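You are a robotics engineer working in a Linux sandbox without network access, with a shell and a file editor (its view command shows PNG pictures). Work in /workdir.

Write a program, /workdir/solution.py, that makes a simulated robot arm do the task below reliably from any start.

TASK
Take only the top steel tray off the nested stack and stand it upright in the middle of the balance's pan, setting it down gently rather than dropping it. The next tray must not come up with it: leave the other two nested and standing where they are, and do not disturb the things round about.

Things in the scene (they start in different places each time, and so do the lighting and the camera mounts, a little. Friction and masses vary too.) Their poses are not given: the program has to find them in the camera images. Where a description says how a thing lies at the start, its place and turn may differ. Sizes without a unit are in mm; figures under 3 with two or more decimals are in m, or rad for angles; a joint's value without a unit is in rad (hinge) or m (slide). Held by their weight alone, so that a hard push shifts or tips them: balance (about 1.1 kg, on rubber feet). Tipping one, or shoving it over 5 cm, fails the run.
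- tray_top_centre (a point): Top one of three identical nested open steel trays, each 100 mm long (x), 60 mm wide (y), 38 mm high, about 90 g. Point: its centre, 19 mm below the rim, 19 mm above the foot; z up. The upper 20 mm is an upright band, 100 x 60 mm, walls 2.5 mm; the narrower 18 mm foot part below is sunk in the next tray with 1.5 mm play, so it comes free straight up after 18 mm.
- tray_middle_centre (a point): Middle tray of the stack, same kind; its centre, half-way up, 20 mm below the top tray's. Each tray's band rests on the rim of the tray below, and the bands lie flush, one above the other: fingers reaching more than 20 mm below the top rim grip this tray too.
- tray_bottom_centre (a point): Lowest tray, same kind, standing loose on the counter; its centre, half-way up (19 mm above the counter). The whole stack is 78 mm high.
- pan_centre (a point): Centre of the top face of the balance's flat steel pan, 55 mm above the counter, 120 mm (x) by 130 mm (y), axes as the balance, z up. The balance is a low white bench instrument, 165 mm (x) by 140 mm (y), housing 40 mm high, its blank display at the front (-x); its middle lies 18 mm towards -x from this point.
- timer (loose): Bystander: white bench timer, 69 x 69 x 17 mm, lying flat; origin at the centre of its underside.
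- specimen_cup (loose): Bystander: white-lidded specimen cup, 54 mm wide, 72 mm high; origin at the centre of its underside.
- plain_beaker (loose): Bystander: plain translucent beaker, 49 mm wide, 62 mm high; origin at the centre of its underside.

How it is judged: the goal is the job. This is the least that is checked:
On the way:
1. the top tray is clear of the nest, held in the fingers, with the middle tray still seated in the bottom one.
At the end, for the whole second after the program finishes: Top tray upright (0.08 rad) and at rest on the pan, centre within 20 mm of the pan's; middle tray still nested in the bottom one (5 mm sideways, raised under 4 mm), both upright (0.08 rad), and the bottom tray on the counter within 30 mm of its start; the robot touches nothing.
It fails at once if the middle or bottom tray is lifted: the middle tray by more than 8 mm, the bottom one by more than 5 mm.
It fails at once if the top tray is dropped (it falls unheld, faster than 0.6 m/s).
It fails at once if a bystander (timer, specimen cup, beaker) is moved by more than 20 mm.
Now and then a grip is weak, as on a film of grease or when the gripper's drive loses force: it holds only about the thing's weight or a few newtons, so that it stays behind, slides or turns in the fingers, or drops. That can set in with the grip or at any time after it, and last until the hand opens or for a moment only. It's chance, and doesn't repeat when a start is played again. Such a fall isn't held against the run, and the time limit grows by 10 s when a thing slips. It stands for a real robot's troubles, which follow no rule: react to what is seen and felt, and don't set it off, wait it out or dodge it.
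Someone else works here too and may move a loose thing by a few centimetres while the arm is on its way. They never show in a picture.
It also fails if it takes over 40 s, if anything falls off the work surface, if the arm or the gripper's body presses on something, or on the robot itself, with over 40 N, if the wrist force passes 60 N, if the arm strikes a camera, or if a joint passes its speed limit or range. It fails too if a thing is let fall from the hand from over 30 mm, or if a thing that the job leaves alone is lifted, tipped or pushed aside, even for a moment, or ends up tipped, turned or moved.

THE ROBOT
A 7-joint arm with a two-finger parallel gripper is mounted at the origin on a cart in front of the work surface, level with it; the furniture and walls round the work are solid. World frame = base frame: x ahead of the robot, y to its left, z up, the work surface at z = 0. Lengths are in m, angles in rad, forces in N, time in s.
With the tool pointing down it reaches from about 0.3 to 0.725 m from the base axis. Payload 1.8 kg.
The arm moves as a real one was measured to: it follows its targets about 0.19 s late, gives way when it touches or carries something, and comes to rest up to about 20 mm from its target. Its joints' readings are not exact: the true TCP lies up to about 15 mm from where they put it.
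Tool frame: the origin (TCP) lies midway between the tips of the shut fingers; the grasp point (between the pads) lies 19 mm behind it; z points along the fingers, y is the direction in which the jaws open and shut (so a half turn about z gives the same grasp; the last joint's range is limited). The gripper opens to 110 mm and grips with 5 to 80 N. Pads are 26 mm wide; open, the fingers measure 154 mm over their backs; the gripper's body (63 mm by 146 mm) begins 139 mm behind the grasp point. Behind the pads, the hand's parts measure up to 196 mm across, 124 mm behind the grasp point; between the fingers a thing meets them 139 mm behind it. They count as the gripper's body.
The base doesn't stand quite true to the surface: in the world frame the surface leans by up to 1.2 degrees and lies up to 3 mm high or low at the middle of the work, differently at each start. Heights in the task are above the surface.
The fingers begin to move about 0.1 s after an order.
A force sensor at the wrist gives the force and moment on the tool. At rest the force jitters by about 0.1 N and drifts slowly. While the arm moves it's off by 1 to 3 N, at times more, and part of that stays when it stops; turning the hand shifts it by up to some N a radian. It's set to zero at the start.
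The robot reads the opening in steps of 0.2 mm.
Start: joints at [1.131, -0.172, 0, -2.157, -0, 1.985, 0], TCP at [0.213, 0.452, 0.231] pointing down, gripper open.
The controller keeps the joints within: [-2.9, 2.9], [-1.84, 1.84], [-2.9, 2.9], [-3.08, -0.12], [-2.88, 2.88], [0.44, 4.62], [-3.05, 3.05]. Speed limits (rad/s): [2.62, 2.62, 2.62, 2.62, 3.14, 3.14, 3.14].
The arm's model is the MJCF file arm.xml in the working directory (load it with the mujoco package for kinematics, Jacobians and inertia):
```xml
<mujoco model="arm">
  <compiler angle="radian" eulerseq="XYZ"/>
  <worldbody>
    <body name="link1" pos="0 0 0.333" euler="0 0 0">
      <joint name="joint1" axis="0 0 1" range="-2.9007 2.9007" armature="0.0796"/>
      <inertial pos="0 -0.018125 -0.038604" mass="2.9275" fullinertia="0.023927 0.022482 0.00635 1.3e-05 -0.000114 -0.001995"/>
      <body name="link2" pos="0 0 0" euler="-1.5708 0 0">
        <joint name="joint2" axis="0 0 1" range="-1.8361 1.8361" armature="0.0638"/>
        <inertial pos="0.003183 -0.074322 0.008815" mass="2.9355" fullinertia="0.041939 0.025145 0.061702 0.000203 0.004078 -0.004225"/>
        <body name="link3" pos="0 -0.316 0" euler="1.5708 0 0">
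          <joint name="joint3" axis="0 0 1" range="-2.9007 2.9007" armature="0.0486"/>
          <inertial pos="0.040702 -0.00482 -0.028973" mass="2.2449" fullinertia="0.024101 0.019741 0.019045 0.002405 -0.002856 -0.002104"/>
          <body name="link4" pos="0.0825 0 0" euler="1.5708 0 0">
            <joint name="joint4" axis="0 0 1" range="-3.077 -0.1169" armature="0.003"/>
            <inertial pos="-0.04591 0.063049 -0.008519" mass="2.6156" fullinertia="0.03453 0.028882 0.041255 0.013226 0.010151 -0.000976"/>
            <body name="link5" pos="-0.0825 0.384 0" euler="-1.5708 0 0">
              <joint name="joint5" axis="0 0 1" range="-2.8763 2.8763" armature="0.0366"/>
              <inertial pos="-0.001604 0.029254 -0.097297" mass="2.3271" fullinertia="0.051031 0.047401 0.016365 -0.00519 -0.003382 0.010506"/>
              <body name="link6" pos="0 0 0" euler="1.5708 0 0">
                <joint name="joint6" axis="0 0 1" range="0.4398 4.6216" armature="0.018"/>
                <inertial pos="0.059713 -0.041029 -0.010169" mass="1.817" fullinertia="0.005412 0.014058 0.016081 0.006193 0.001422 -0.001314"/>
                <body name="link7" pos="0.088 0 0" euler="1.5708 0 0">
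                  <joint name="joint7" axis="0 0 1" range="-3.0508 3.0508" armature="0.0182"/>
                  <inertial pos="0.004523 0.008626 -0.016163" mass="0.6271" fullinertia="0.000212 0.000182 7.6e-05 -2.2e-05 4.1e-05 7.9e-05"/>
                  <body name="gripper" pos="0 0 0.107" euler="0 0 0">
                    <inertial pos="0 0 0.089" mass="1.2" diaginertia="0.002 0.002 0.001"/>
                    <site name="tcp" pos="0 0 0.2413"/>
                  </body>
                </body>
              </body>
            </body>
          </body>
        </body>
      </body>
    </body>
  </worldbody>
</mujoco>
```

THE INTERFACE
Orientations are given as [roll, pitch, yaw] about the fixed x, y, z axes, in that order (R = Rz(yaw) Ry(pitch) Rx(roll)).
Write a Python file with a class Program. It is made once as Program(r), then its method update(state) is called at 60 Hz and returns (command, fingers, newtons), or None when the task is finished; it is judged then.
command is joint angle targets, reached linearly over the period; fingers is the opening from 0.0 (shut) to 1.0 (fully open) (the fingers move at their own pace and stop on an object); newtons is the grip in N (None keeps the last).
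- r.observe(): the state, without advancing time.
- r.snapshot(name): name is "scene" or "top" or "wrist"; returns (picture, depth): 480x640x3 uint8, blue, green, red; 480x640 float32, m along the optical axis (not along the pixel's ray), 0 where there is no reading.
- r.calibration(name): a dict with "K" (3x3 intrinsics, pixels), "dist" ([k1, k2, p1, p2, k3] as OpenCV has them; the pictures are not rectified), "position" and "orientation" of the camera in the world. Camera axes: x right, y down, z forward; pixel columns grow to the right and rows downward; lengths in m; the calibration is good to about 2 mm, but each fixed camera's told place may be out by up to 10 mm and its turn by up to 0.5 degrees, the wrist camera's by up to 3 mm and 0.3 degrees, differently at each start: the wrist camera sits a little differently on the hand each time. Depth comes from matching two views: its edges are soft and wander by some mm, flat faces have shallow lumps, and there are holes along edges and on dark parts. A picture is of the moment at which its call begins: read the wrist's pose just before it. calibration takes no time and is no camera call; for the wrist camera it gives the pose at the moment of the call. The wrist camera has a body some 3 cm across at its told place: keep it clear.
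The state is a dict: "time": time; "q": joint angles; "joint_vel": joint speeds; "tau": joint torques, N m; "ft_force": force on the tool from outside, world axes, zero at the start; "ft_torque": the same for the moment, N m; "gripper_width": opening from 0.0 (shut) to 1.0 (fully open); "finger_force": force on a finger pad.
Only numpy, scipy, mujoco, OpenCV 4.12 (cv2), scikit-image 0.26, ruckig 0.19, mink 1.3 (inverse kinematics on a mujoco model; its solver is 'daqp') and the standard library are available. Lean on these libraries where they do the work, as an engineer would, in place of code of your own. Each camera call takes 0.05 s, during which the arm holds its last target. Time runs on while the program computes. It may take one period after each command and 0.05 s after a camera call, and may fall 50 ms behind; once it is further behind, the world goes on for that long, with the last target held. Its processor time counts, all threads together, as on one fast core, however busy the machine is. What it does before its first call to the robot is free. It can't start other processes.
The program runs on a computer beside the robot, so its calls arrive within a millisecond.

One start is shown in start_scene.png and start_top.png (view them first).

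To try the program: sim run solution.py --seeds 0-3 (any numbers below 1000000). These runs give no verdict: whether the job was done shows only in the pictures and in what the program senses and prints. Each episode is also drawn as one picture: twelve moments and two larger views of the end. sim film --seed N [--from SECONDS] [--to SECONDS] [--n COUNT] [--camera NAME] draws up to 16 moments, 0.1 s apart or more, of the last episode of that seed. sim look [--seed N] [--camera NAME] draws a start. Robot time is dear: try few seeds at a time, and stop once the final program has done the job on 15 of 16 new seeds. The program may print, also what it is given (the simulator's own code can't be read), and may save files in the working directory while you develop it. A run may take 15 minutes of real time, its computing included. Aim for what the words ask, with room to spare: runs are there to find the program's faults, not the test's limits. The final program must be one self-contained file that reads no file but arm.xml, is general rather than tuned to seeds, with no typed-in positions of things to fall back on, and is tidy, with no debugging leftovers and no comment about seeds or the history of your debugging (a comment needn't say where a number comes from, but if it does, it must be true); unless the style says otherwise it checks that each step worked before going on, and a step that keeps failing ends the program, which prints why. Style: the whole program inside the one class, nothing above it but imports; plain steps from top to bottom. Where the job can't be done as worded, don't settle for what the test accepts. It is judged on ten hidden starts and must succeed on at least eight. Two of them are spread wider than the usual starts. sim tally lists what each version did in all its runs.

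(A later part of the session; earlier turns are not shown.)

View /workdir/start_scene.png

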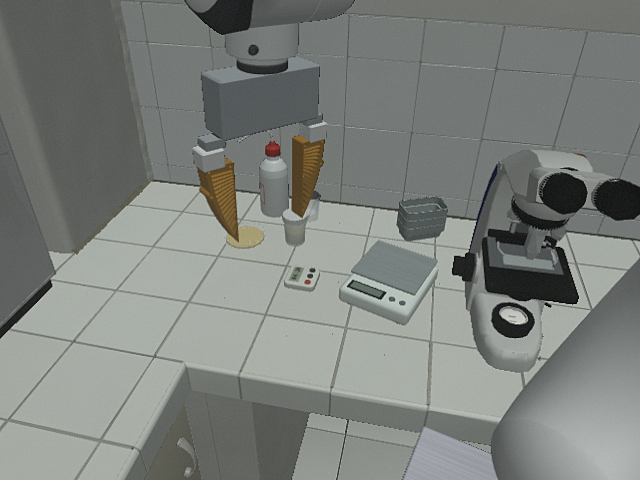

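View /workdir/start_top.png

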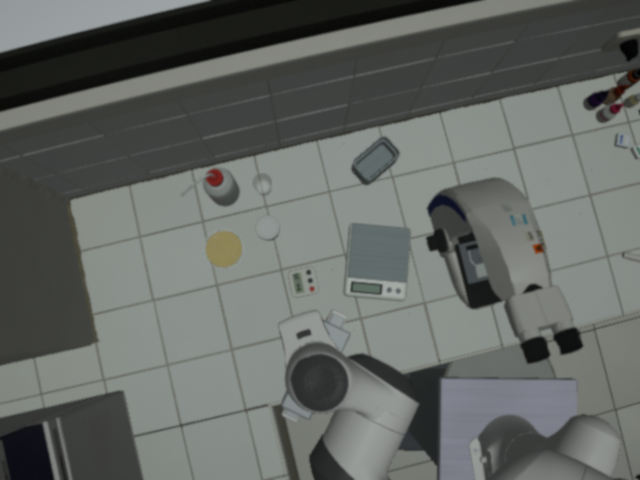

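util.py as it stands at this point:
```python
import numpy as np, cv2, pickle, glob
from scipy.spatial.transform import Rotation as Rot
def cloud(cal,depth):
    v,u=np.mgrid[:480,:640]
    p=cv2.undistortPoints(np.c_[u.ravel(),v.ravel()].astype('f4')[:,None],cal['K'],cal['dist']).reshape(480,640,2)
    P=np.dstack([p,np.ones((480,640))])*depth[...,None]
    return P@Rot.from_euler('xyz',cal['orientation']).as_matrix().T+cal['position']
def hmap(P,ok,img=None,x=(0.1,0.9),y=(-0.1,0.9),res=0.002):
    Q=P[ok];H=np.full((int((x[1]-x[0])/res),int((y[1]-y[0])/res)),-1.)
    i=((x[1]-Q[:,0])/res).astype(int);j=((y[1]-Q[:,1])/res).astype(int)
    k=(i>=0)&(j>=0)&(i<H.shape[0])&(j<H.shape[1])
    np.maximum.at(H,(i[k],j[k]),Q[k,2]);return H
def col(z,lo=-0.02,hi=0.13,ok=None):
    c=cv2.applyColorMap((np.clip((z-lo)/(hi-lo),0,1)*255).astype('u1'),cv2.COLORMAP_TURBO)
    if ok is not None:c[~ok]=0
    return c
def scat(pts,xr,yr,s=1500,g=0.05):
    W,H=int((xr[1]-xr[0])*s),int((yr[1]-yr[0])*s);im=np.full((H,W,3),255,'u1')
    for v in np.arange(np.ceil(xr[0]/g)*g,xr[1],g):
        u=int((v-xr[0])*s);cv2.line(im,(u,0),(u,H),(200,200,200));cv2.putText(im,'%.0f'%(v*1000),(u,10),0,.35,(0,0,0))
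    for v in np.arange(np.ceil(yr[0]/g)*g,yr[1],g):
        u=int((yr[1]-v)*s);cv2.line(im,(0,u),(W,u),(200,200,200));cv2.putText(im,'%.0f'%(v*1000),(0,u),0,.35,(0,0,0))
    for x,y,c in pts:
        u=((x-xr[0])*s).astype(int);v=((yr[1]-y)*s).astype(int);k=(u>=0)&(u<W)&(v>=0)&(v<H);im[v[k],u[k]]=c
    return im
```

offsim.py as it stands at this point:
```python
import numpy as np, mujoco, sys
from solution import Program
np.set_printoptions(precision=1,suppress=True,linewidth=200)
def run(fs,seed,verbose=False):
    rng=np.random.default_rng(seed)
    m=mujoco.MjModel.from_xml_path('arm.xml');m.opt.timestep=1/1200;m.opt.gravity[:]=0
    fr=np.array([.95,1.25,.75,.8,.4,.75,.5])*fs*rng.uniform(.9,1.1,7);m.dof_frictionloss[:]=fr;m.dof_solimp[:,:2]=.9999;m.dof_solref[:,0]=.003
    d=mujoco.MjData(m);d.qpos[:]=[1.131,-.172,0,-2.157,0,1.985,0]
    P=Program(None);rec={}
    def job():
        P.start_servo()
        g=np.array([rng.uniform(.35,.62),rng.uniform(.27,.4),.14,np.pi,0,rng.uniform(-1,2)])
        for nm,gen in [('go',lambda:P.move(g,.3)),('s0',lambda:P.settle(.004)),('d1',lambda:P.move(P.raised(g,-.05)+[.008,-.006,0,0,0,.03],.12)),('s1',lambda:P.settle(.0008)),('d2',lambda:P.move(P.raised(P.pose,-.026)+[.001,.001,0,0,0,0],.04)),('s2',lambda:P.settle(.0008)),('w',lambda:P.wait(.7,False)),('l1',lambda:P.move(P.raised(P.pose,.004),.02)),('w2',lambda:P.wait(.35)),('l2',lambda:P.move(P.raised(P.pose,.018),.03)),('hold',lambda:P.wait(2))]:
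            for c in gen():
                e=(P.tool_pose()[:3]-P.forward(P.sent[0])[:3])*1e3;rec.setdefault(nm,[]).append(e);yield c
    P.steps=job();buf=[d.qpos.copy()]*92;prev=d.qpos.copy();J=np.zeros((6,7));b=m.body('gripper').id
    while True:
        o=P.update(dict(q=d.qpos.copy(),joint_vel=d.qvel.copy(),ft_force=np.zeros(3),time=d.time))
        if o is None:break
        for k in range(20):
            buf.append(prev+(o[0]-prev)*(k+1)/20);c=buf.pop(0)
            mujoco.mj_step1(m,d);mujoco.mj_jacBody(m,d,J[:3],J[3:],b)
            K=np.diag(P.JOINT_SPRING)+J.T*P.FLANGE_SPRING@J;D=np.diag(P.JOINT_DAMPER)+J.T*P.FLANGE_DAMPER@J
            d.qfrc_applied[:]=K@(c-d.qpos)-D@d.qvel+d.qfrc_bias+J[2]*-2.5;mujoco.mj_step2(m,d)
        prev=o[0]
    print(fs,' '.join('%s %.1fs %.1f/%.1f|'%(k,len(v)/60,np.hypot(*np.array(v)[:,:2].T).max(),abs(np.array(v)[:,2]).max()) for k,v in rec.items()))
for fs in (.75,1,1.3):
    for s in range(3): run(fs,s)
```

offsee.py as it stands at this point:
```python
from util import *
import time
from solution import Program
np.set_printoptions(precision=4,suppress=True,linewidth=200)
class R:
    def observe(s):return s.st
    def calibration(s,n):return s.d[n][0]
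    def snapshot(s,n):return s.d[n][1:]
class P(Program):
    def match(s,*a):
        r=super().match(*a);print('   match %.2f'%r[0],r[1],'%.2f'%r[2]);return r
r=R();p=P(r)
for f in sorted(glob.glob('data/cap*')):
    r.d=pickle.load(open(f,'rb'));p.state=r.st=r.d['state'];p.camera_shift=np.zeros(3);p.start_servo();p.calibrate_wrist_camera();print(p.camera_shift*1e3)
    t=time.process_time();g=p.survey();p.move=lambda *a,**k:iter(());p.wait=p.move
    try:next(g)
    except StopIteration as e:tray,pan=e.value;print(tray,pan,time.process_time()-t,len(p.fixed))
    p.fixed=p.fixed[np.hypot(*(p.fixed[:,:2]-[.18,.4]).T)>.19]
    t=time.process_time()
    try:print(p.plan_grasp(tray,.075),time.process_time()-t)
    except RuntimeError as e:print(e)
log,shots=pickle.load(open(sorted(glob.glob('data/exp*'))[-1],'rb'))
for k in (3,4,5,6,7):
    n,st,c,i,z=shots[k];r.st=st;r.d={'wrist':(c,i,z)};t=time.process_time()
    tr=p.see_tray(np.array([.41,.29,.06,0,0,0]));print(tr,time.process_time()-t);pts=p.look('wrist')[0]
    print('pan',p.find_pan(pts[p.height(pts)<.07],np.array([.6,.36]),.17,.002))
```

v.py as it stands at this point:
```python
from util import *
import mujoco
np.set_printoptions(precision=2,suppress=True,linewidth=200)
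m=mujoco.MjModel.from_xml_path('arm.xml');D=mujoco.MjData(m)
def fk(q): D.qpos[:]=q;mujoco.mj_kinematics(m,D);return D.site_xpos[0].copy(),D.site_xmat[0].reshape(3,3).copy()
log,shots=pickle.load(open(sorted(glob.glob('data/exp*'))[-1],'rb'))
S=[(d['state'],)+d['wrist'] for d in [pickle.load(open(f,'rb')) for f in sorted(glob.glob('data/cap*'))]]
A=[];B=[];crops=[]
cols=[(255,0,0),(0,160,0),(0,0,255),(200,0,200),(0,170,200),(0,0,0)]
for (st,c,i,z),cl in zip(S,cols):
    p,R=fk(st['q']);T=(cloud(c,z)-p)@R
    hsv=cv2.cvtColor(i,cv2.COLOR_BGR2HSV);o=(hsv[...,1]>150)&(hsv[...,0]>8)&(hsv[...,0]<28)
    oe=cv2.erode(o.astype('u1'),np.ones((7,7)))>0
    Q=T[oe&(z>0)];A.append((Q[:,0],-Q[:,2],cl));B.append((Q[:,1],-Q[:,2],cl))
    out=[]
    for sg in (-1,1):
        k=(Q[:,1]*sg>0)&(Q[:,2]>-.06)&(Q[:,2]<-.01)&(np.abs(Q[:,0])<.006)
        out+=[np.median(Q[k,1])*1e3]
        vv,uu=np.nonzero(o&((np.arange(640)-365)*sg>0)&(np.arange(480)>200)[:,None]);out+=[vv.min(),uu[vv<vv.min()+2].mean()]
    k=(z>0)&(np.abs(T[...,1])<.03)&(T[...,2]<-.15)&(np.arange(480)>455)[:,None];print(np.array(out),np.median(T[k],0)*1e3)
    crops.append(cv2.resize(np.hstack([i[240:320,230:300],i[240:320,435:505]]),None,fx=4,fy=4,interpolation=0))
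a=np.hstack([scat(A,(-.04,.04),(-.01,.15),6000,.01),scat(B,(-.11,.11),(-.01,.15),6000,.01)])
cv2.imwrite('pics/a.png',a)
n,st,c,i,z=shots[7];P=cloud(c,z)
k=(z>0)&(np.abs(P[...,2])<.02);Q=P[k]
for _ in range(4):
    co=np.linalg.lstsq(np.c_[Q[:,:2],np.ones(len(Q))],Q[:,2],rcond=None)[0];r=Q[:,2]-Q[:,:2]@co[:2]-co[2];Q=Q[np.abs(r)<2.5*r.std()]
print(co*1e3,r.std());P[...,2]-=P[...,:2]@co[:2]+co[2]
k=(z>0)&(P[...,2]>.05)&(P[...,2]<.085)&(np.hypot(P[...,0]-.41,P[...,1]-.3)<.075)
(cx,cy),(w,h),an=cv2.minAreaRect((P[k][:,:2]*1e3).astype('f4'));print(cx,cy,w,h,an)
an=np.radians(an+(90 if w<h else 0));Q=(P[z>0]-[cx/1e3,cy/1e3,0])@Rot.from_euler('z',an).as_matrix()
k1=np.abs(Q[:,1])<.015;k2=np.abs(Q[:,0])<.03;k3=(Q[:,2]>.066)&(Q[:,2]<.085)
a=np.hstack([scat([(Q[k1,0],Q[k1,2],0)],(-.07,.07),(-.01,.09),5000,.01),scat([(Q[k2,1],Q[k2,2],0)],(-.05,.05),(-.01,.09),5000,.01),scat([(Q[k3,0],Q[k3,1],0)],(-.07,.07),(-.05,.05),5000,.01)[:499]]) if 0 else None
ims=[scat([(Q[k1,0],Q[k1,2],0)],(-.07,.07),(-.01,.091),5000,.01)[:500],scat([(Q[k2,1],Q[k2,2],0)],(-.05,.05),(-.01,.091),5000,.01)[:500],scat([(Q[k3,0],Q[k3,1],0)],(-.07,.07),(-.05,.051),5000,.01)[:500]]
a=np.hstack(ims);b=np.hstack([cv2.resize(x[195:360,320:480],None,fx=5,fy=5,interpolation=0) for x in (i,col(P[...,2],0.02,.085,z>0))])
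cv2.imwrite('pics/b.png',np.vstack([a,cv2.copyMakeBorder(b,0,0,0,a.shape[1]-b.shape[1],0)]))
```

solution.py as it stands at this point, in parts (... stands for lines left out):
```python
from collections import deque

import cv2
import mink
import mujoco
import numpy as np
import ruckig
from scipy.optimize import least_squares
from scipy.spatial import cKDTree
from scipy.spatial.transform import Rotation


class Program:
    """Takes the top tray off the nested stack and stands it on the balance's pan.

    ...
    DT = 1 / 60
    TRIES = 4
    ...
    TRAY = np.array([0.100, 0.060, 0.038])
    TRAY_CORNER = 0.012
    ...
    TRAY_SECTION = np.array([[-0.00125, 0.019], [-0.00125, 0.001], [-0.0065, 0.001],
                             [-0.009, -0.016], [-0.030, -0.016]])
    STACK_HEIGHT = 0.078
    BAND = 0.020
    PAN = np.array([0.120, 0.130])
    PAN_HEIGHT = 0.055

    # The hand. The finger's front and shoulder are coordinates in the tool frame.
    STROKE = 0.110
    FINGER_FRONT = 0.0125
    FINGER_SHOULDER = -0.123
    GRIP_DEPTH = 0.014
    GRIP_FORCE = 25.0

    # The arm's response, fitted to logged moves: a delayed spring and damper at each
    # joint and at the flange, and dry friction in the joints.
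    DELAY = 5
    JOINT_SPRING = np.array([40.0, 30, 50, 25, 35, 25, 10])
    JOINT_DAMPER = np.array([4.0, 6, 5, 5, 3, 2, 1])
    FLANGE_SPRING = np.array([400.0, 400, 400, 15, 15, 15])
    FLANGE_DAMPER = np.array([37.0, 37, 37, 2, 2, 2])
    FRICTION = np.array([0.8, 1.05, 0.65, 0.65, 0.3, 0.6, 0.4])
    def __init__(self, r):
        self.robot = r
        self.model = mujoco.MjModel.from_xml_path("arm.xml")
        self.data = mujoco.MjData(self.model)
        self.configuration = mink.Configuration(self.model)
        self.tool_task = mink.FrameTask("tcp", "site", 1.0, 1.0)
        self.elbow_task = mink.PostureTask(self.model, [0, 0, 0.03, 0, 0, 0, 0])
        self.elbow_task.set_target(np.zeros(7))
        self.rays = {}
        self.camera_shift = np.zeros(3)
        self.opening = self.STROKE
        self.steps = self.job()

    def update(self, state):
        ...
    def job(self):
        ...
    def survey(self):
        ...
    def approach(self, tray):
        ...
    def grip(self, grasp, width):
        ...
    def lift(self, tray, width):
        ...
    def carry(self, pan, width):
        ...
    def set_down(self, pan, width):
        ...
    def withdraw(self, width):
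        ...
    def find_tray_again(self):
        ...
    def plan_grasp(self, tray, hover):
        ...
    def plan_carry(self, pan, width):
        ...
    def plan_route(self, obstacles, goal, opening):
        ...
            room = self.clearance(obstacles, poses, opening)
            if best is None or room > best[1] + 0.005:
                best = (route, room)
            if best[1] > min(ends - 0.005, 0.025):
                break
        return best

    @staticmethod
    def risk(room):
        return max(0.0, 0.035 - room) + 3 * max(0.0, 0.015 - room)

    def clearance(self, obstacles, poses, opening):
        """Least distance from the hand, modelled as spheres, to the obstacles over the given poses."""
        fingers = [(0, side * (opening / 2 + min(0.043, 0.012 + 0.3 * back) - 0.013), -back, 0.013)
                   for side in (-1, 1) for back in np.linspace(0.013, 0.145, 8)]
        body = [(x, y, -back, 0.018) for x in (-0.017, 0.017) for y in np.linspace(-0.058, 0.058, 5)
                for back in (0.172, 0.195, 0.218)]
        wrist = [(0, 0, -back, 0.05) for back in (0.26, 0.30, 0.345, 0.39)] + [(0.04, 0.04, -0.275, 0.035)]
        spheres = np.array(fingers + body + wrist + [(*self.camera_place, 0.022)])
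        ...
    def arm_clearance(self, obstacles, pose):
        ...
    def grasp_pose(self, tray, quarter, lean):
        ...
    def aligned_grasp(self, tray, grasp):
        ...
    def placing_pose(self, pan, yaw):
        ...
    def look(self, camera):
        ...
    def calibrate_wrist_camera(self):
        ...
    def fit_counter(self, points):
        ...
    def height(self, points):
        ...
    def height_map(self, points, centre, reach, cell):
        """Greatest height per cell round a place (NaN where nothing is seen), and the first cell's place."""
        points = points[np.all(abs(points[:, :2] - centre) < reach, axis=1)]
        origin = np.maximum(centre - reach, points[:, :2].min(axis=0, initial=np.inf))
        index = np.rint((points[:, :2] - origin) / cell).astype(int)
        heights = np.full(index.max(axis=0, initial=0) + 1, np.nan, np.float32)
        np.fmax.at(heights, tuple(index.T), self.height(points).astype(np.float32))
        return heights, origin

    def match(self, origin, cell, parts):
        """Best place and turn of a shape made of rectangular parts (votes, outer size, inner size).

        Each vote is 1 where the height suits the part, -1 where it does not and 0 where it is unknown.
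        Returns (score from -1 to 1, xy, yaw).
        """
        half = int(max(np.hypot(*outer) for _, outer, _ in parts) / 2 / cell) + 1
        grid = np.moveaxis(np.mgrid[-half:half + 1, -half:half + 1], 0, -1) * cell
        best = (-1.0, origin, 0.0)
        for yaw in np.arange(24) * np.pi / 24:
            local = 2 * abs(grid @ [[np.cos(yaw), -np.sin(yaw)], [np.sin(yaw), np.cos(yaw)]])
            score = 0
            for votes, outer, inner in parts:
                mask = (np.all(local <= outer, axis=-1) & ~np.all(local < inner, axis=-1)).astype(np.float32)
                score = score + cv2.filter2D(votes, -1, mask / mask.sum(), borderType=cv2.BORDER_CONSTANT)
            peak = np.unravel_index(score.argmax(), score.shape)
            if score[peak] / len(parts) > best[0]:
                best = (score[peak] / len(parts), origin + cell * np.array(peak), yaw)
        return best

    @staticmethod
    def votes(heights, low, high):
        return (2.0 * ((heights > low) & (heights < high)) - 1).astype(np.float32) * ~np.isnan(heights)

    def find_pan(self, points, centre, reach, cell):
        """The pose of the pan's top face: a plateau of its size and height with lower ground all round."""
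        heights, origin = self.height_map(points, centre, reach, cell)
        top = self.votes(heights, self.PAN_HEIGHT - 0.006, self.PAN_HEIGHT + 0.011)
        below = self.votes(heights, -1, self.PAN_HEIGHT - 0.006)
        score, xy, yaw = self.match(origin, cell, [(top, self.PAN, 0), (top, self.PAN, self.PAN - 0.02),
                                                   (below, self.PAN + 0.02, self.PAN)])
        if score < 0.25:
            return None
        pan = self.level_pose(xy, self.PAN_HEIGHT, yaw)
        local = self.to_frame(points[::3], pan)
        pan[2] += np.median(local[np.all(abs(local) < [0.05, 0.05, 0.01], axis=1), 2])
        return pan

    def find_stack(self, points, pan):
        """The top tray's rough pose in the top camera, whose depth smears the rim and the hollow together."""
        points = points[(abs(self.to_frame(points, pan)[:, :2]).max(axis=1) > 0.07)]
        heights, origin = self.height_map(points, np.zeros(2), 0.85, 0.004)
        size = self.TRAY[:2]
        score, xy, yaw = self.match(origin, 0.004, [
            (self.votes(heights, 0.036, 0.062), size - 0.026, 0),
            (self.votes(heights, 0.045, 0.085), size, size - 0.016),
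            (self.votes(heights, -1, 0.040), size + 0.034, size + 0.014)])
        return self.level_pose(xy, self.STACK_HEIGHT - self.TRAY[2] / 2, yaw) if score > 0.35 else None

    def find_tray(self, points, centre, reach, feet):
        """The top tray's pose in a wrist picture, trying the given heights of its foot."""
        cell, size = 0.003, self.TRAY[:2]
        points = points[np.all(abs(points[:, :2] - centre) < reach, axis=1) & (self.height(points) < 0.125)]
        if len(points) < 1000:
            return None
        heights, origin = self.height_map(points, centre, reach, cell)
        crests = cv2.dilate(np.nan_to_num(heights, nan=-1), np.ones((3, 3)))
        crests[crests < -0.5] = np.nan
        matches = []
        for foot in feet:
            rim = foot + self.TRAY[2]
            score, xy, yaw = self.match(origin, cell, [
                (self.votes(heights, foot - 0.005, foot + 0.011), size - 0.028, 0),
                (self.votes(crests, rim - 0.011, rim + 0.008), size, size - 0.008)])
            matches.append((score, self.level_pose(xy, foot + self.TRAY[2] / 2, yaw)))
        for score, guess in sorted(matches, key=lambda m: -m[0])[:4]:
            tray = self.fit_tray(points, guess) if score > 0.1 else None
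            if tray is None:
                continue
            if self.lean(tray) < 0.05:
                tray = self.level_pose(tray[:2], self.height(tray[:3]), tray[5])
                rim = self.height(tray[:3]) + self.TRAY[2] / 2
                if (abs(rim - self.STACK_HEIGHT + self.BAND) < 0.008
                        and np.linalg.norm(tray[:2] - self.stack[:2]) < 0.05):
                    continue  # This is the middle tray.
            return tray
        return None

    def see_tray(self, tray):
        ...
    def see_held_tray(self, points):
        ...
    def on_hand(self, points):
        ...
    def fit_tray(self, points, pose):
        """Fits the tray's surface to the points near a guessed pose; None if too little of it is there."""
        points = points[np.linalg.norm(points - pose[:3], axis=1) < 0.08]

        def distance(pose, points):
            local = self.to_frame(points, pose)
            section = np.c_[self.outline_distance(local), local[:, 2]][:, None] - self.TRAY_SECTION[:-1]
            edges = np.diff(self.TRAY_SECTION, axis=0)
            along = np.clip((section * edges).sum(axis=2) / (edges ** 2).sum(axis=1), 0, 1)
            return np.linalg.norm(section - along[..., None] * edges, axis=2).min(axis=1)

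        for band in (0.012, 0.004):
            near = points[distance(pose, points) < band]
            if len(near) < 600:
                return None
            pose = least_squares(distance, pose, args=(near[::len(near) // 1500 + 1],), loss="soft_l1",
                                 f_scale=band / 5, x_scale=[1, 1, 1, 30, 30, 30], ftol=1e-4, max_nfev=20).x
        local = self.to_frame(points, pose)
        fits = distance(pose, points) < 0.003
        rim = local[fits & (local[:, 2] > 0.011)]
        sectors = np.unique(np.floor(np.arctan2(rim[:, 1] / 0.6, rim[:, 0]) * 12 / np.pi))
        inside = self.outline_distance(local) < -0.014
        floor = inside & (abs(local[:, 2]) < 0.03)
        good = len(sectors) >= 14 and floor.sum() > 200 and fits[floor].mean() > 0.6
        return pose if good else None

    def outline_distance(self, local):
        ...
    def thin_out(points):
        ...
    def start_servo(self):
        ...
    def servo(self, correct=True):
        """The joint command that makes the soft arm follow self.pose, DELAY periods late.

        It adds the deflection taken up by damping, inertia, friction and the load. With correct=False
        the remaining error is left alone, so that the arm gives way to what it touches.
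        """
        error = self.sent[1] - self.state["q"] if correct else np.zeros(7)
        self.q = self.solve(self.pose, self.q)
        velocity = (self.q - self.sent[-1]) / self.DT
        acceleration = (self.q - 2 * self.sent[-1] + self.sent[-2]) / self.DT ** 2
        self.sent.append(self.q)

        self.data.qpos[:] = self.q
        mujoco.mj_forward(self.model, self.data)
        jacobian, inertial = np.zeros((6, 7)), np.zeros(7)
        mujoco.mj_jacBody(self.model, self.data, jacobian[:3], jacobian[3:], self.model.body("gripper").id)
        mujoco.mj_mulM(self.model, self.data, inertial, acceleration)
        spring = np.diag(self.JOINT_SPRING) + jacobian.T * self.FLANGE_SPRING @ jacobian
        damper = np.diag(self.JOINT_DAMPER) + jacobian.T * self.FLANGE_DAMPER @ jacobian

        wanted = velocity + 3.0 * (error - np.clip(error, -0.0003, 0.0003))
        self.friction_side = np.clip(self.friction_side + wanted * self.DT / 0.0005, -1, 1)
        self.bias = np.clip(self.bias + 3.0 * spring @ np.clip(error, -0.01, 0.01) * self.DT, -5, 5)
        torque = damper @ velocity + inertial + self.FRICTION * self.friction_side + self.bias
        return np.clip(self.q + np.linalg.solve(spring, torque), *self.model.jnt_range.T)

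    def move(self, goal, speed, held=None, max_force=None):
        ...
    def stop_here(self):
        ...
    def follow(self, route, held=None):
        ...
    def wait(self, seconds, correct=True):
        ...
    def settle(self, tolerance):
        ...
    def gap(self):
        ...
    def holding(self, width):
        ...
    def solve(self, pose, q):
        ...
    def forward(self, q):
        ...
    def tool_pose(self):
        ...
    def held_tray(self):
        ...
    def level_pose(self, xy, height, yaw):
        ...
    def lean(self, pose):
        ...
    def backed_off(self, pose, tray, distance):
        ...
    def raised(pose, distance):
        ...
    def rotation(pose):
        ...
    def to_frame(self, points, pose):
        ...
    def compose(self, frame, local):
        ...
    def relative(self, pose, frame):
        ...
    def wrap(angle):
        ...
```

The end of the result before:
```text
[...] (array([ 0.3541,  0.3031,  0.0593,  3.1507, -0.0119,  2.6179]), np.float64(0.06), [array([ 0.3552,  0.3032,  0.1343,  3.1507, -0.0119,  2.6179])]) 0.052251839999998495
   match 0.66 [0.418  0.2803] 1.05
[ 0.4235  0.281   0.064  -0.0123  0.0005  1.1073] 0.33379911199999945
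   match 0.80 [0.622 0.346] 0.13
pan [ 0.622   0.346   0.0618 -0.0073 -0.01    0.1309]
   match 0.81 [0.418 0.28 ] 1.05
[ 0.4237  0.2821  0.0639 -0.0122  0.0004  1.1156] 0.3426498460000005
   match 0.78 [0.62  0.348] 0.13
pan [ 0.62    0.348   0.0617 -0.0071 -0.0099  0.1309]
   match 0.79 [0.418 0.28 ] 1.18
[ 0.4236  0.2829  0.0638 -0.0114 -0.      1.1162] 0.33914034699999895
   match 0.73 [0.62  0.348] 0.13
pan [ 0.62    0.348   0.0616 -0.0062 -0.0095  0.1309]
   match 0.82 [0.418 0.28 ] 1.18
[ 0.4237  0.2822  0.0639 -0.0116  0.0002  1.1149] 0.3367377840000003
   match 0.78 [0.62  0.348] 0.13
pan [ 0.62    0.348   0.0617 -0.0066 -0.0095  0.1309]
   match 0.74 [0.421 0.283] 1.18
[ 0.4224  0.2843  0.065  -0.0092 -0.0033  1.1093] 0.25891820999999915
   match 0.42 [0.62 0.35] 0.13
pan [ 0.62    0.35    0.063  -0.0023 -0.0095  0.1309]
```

```bash
cd /workdir; OMP_NUM_THREADS=1 OPENBLAS_NUM_THREADS=1 python3 -m cProfile -s tottime offsee.py | grep -A22 tottime
```

```bash
cd /workdir; cat > tune.py <<'E'
import re,itertools,numpy as np,sys,io,contextlib
from multiprocessing import Pool
src=open('solution.py').read();off=open('offsim.py').read().split('for fs in (.75')[0].replace('from solution import Program','').replace("    print(fs,","    return rec\n    print(fs,").replace('*92','*80')
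def f(a):
    kw,ki,kp,dl=a
    s=src.replace('velocity + 3.0 *','velocity + %g *'%kw).replace('self.bias + 3.0 *','self.bias + %g *'%ki).replace('self.q + np.linalg.solve','self.q + %g*error + np.linalg.solve'%kp).replace('/ 0.0005','/ %g'%dl)
    g={};exec(s,g);exec(off,g);R=[g['run'](fs,k) for fs in (.8,1,1.25) for k in range(3)]
    m=lambda ks,ax:np.mean([max(np.linalg.norm(np.array(r[k])[:,ax],axis=1).max() for k in ks) for r in R])
    return a,'settle %.2f d2 %.1f/%.1f grip %.1f/%.1f lift %.1f/%.1f hold %.1f'%(np.mean([(len(r['s1'])+len(r['s2']))/60 for r in R]),m(['d2','s2'],[0,1]),m(['d2','s2'],[2]),m(['w'],[0,1]),m(['w'],[2]),m(['l1','w2','l2'],[0,1]),m(['l1','w2','l2'],[2]),m(['hold'],[0,1,2]))
with Pool(4) as p:
    for r in p.imap(f,itertools.product((1.5,5),(2,4),(0,.6,1.2),(.0005,.0002))):print(*r)
E
OMP_NUM_THREADS=1 OPENBLAS_NUM_THREADS=1 python3 tune.py
```

```text
   ncalls  tottime  percall  cumtime  percall filename:lineno(function)
     1464    7.449    0.005    7.449    0.005 {filter2D}
     8479    1.297    0.000    1.297    0.000 {method 'reduce' of 'numpy.ufunc' objects}
     28/5    0.588    0.021    1.867    0.373 solution.py:670(tool_pose)
       22    0.486    0.022    8.508    0.387 solution.py:421(match)
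       22    0.310    0.014    0.885    0.040 solution.py:412(height_map)
    17/13    0.261    0.015    0.665    0.051 solution.py:362(look)
      398    0.226    0.001    0.736    0.002 solution.py:525(distance)
      443    0.218    0.000    0.260    0.001 solution.py:697(to_frame)
       22    0.168    0.008    0.168    0.008 {method 'at' of 'numpy.ufunc' objects}
      566    0.126    0.000    0.126    0.000 {built-in method marshal.loads}
        6    0.124    0.021    7.514    1.252 solution.py:96(survey)
   100/58    0.116    0.001    0.763    0.013 {built-in method _imp.exec_dynamic}
      132    0.115    0.001    0.163    0.001 solution.py:308(clearance)
   100/97    0.112    0.001    0.121    0.001 {built-in method _imp.create_dynamic}
        2    0.091    0.045    0.091    0.045 {undistortPoints}
     1956    0.072    0.000    0.072    0.000 {built-in method builtins.abs}
     1052    0.064    0.000    0.080    0.000 solution.py:693(rotation)
       64    0.058    0.001    0.058    0.001 solution.py:409(height)
        7    0.058    0.008    0.058    0.008 {built-in method _pickle.load}
      409    0.055    0.000    0.124    0.000 solution.py:547(outline_distance)
        5    0.050    0.010    1.478    0.296 solution.py:470(find_tray)
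        6    0.045    0.007    3.408    0.568 solution.py:459(find_stack)
```

```text
(1.5, 2, 0, 0.0005) settle 0.76 d2 0.9/1.8 grip 0.5/0.3 lift 1.7/1.9 hold 0.8
(1.5, 2, 0, 0.0002) settle 0.71 d2 0.9/1.6 grip 0.6/0.3 lift 1.8/1.7 hold 0.8
(1.5, 2, 0.6, 0.0005) settle 0.51 d2 0.6/1.0 grip 0.3/0.3 lift 1.3/1.7 hold 0.6
(1.5, 2, 0.6, 0.0002) settle 0.42 d2 0.6/1.0 grip 0.4/0.3 lift 1.3/1.5 hold 0.6
(1.5, 2, 1.2, 0.0005) settle 0.26 d2 0.6/0.6 grip 0.3/0.1 lift 1.2/1.9 hold 0.5
(1.5, 2, 1.2, 0.0002) settle 0.25 d2 0.6/0.5 grip 0.3/0.1 lift 1.2/1.7 hold 0.9
(1.5, 4, 0, 0.0005) settle 1.52 d2 2.0/2.0 grip 1.3/0.7 lift 1.6/1.2 hold 1.1
(1.5, 4, 0, 0.0002) settle 1.52 d2 1.9/1.7 grip 1.2/0.5 lift 1.6/0.7 hold 0.8
(1.5, 4, 0.6, 0.0005) settle 1.04 d2 1.3/1.5 grip 0.7/0.7 lift 1.6/1.1 hold 0.8
(1.5, 4, 0.6, 0.0002) settle 1.01 d2 1.4/1.5 grip 0.8/0.6 lift 1.8/0.7 hold 0.7
(1.5, 4, 1.2, 0.0005) settle 0.64 d2 0.9/1.1 grip 0.4/0.3 lift 1.3/2.1 hold 0.9
(1.5, 4, 1.2, 0.0002) settle 0.40 d2 0.8/1.0 grip 0.5/0.2 lift 1.4/1.8 hold 1.3
(5, 2, 0, 0.0005) settle 0.75 d2 1.0/2.0 grip 0.5/0.5 lift 1.7/1.8 hold 0.9
(5, 2, 0, 0.0002) settle 0.61 d2 0.9/1.7 grip 0.5/0.5 lift 1.6/1.7 hold 0.9
(5, 2, 0.6, 0.0005) settle 0.42 d2 0.7/1.3 grip 0.4/0.2 lift 1.3/1.5 hold 0.5
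(5, 2, 0.6, 0.0002) settle 0.46 d2 0.6/1.0 grip 0.4/0.2 lift 1.3/1.4 hold 0.5
(5, 2, 1.2, 0.0005) settle 0.26 d2 0.7/0.7 grip 0.3/0.2 lift 1.2/1.9 hold 0.7
(5, 2, 1.2, 0.0002) settle 0.25 d2 0.6/0.5 grip 0.3/0.1 lift 1.3/1.7 hold 0.9
(5, 4, 0, 0.0005) settle 1.55 d2 2.0/1.6 grip 1.1/0.6 lift 1.6/0.8 hold 0.7
(5, 4, 0, 0.0002) settle 1.19 d2 1.6/1.6 grip 0.9/0.7 lift 1.5/0.8 hold 0.6
(5, 4, 0.6, 0.0005) settle 0.78 d2 1.3/1.6 grip 0.6/0.5 lift 1.7/0.9 hold 0.6
(5, 4, 0.6, 0.0002) settle 0.84 d2 1.2/1.6 grip 0.5/0.4 lift 1.6/0.8 hold 0.5
(5, 4, 1.2, 0.0005) settle 0.29 d2 0.8/1.0 grip 0.4/0.3 lift 1.4/1.9 hold 1.5
(5, 4, 1.2, 0.0002) settle 0.33 d2 0.7/1.0 grip 0.3/0.2 lift 1.3/1.6 hold 1.1
```

```bash
cd /workdir; python3 - <<'E'
s=open('solution.py').read()
a=s.index("        half = int(max(np.hypot(*outer)");b=s.index("    @staticmethod\n    def votes")
s=s[:a]+'''        half = int(max(np.hypot(*outer) for _, outer, _ in parts) / 2 / cell) + 1
        x, y = (np.mgrid[-half:half + 1, -half:half + 1] * cell).astype(np.float32)
        yaws = np.arange(24, dtype=np.float32)[:, None, None] * np.pi / 24
        along, across = 2 * abs(x * np.cos(yaws) + y * np.sin(yaws)), 2 * abs(y * np.cos(yaws) - x * np.sin(yaws))
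        masks = [(along <= outer[0]) & (across <= outer[1]) & ((along >= inner[0]) | (across >= inner[1]))
                 for _, outer, inner in parts]
        masks = [mask / mask.sum(axis=(1, 2), keepdims=True, dtype=np.float32) for mask in masks]

        # The shape averaged over all turns picks the places worth trying at every turn.
        rough = sum(cv2.filter2D(votes, -1, mask.mean(axis=0), borderType=cv2.BORDER_CONSTANT)
                    for (votes, _, _), mask in zip(parts, masks))
        cells = np.unravel_index(np.argsort(-rough, axis=None)[:400], rough.shape)
        scores = sum(np.tensordot(sliding_window_view(np.pad(votes, half), x.shape)[cells], mask, ([1, 2], [1, 2]))
                     for (votes, _, _), mask in zip(parts, masks)) / len(parts)
        place, turn = np.unravel_index(scores.argmax(), scores.shape)
        cells = np.transpose(cells)
        peak = (scores[:, turn] > scores.max() - 0.02) & (abs(cells - cells[place]).max(axis=1) < 5)
        return scores.max(), origin + cell * cells[peak].mean(axis=0), float(yaws[turn, 0, 0])

'''+s[b:]
s=s.replace("import ruckig\n","import ruckig\nfrom numpy.lib.stride_tricks import sliding_window_view\n")
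s=s.replace("(top, self.PAN, 0)","(top, self.PAN, (0, 0))").replace("size - 0.026, 0)","size - 0.026, (0, 0))").replace("size - 0.028, 0)","size - 0.028, (0, 0))")
s=s.replace("        self.robot = r\n","        cv2.setNumThreads(1)\n        self.robot = r\n")
s=s.replace("/ 0.0005, -1","/ 0.0003, -1").replace("self.bias + 3.0 *","self.bias + 2.0 *")
s=s.replace("        return np.clip(self.q + np.linalg.solve(spring, torque), *self.model.jnt_range.T)","        command = self.q + 0.8 * error + np.linalg.solve(spring, torque)\n        return np.clip(command, *self.model.jnt_range.T)")
s=s.replace("FINGER_FRONT = 0.0125","FINGER_FRONT = 0.0113")
s=s.replace("points = points[np.all(abs(points[:, :2] - centre) < reach, axis=1)]\n","points = self.around(points, centre, reach)\n")
s=s.replace("points = points[np.all(abs(points[:, :2] - centre) < reach, axis=1) & (self.height(points) < 0.125)]","points = self.around(points[self.height(points) < 0.125], centre, reach)")
s=s.replace("points = points[np.linalg.norm(points - pose[:3], axis=1) < 0.08]","points = self.around(points, pose[:2], 0.07)\n        points = points[abs(points[:, 2] - pose[2]) < 0.05]")
s=s.replace("    @staticmethod\n    def thin_out",'''    @staticmethod
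    def around(points, centre, reach):
        return points[(abs(points[:, 0] - centre[0]) < reach) & (abs(points[:, 1] - centre[1]) < reach)]

    @staticmethod
    def thin_out''')
open('solution.py','w').write(s)
E
cat > devtail.py <<'E'

import pickle, time, inspect
np.set_printoptions(precision=1,suppress=True,linewidth=200)
Base=Program
class Rec:
    def __init__(s,r,o): s.r=r;s.o=o;s.observe=r.observe;s.calibration=r.calibration
    def snapshot(s,n):
        st=s.r.observe();c=s.r.calibration(n);x=s.r.snapshot(n);s.o.shots.append((n,st,c)+tuple(x));return x
class Program(Base):
    def __init__(s,r):
        s.log=[];s.shots=[];s.ev=[];super().__init__(Rec(r,s))
    def say(s,*a): s.ev.append('%.2f '%s.state['time']+' '.join(str(x) for x in a))
    def update(s,st):
        o=super().update(st)
        g=s.steps;ph=[]
        while g is not None and hasattr(g,'gi_yieldfrom'): ph.append(g.gi_code.co_name);g=g.gi_yieldfrom
        if o is not None: s.log.append((st,o[0].copy(),s.q.copy(),s.pose.copy(),'/'.join(ph[1:]),s.opening))
        if o is None or len(s.log)%600==0 and st['time']>25:
            pickle.dump((s.log,s.shots,s.ev),open('data/run_%s.pkl'%s.tag,'wb'))
        if o is None: print('tag',s.tag)
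        return o
    def calibrate_wrist_camera(s):
        s.tag='%d'%(abs(s.robot.calibration('top')['position'][0])*1e6);super().calibrate_wrist_camera();s.say('shift',s.camera_shift*1e3)
    def match(s,*a):
        r=super().match(*a)
        if r[0]>.1:s.say('  match %.2f'%r[0],r[1]*1e3,'%.2f'%r[2])
        return r
    def fit_tray(s,p,g):
        r=super().fit_tray(p,g);s.say('  fit',None if r is None else (r*1e3,'h %.1f'%(s.height(r[:3])*1e3),'in tool',s.relative(r,s.tool_pose())*1e3));return r
    def plan_grasp(s,t,h):
        r=super().plan_grasp(t,h);s.say('grasp',r[0]*1e3,r[1],len(r[2]),'room %.0f'%(1e3*s.clearance(cKDTree(s.fixed),[r[0]],r[1]+.02)));return r
    def plan_carry(s,p,w):
        r=super().plan_carry(p,w);s.say('carry',r[-1]*1e3,len(r));return r
E
cat > go.sh <<'E'
cat solution.py devtail.py > dev.py; sim run dev.py --seeds $1
E
cat > rep.py <<'E'
from util import *
import sys,mujoco,itertools
np.set_printoptions(precision=1,suppress=True,linewidth=200)
m=mujoco.MjModel.from_xml_path('arm.xml');D=mujoco.MjData(m)
def fk(q): D.qpos[:]=q;mujoco.mj_kinematics(m,D);return D.site_xpos[0].copy()
log,shots,ev=pickle.load(open('data/run_%s.pkl'%sys.argv[1],'rb'))
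E=np.array([fk(l[0]['q'])-fk(log[max(i-5,0)][2]) for i,l in enumerate(log)])*1e3
if len(sys.argv)>2:
    for i,l in enumerate(log):
        st=l[0]
        if float(sys.argv[2])<st['time']<float(sys.argv[3]) and i%int(sys.argv[4])==0: print('%.2f'%st['time'],l[4],fk(st['q'])*1e3,E[i],st['ft_force'],'w %.1f ff %.1f'%(st['gripper_width']*110,st['finger_force']))
    sys.exit()
out=list(ev)
for k,g in itertools.groupby(range(len(log)),lambda i:log[i][4]):
    g=list(g);F=np.array([log[i][0]['ft_force'] for i in g]);st=log[g[-1]][0]
    out.append('%.2f %s %.2fs err %.1f/%.1f Fend %s dF %.1f w %.1f ff %.1f'%(log[g[0]][0]['time']+.001,k,len(g)/60,np.hypot(*E[g,:2].T).max(),abs(E[g,2]).max(),F[-5:].mean(0),np.linalg.norm(F-F[0],axis=1).max(),st['gripper_width']*110,st['finger_force']))
print('\n'.join(sorted(out,key=lambda s:float(s.split()[0]))))
I=[s[3] for s in shots][1:];I=[cv2.resize(i,(480,360)) for i in I];I+=[I[0]*0]*(-len(I)%4)
cv2.imwrite('pics/a.png',np.vstack([np.hstack(I[k:k+4]) for k in range(0,len(I),4)]))
E
OMP_NUM_THREADS=1 OPENBLAS_NUM_THREADS=1 python3 offsee.py; sh go.sh 0
```

```text
[-0.3365 -0.375   1.6335]
   match 0.78 [0.386  0.3154] 2.88
   match 0.96 [0.578  0.3114] 1.57
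[ 0.578   0.3114  0.0605 -0.0172  0.0005  1.5708] [ 0.386   0.3154  0.0551 -0.004   0.0168  2.8798] 0.24161895599999994 10890
(array([0.5779, 0.3114, 0.0655, 3.1244, 0.0005, 1.5708]), np.float64(0.06), [array([0.5766, 0.3114, 0.1405, 3.1244, 0.0005, 1.5708])]) 0.035784276000000004
[ 1.4413 -1.1322  1.1065]
   match 0.71 [0.6153 0.3612] 0.13
   match 0.96 [0.42   0.2905] 1.05
[ 0.42    0.2905  0.0668  0.0073 -0.0097  1.0472] [ 0.6153  0.3612  0.0637  0.0122 -0.0001  0.1309] 0.18658245299999998 10961
(array([ 0.42  ,  0.2905,  0.0718,  3.1489, -0.0097,  1.0472]), np.float64(0.06), [array([ 0.4201,  0.2896,  0.1468,  3.1489, -0.0097,  1.0472])]) 0.03572932399999984
[ 1.5889  1.4595 -0.1218]
   match 0.82 [0.446  0.3594] 3.01
   match 0.93 [0.65   0.2714] 0.65
[0.65   0.2714 0.0495 0.0151 0.0109 0.6546] [ 0.446   0.3594  0.0508 -0.003  -0.0184  3.0107] 0.21963580500000002 9877
(array([ 0.6501,  0.2714,  0.0557,  3.1568, -0.1291,  0.6525]), np.float64(0.06), [array([ 0.6515,  0.271 ,  0.1307,  3.1568, -0.1291,  0.6525])]) 0.04337692399999993
[ 2.017  -0.7707  0.0292]
   match 0.69 [0.61   0.2902] 2.75
   match 0.86 [0.398  0.3722] 0.26
[ 0.398   0.3722  0.0616  0.0145 -0.0103  0.2617] [ 0.61    0.2902  0.0574 -0.0177 -0.0006  2.7489] 0.22639798499999997 10567
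(array([ 0.398 ,  0.3721,  0.0666,  3.1561, -0.0103,  0.2617]), np.float64(0.06), [array([ 0.3975,  0.3709,  0.1416,  3.1561, -0.0103,  0.2617])]) 0.03473168799999993
[-2.1363 -1.1354 -1.1553]
   match 0.64 [0.344  0.3854] 2.75
   match 0.91 [0.5433 0.3508] 0.92
[ 0.5433  0.3508  0.0531  0.0097 -0.0141  0.9162] [ 0.344   0.3854  0.0499 -0.0162 -0.0057  2.7489] 0.213562751 11093
(array([ 0.5433,  0.3507,  0.0581,  3.1513, -0.0141,  0.9162]), np.float64(0.06), [array([ 0.5433,  0.3494,  0.1331,  3.1513, -0.0141,  0.9162])]) 0.04925536899999994
[-0.8073 -0.2734 -1.9711]
   match 0.79 [0.4593 0.4884] 2.88
   match 0.93 [0.354  0.3031] 2.62
[ 0.354   0.3031  0.0543  0.0091 -0.0119  2.6179] [ 0.4593  0.4884  0.0491  0.0057 -0.0139  2.8798] 0.18251802300000008 10912
(array([ 0.3541,  0.3031,  0.0593,  3.1507, -0.0119,  2.6179]), np.float64(0.06), [array([ 0.3552,  0.3032,  0.1343,  3.1507, -0.0119,  2.6179])]) 0.03143662700000016
   match 0.68 [0.419 0.279] 1.05
[ 0.4235  0.2798  0.064  -0.0123  0.0004  1.1082] 0.1996953979999998
   match 0.81 [0.621 0.345] 0.13
pan [ 0.621   0.345   0.0618 -0.0072 -0.0099  0.1309]
   match 0.80 [0.418  0.2785] 1.05
[ 0.4236  0.2809  0.0639 -0.0122  0.0005  1.1153] 0.18471296699999984
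   match 0.79 [0.621 0.347] 0.13
pan [ 0.621   0.347   0.0617 -0.0072 -0.0098  0.1309]
   match 0.80 [0.418  0.2785] 1.18
[ 0.4236  0.2816  0.0638 -0.0115  0.0001  1.1149] 0.20602243100000006
   match 0.74 [0.6207 0.3473] 0.13
pan [ 0.6207  0.3473  0.0616 -0.0065 -0.0096  0.1309]
   match 0.82 [0.42   0.2791] 1.18
[ 0.4237  0.281   0.0639 -0.0115  0.0001  1.1153] 0.21507759699999962
   match 0.77 [0.621 0.347] 0.13
pan [ 0.621   0.347   0.0616 -0.0065 -0.0096  0.1309]
   match 0.73 [0.421  0.2815] 1.18
[ 0.4224  0.2831  0.0649 -0.0091 -0.0034  1.1096] 0.21680556100000015
   match 0.42 [0.62  0.348] 0.13
pan [ 0.62    0.348   0.063  -0.0023 -0.0094  0.1309]
seed 0: ran (16.61 s, 0.49 s of it while the program computed)
  peaks (forces smoothed over 0.04 s; joint_speed as a share of its limit): {'wrist_N': 2.42, 'joint_speed': 0.39}
  printed:
    Done: the tray stands 2 mm from the middle of the pan.
    tag 316385
seed 0 drawn, picture: /workdir/pics/film_8_0.png
1 run
```

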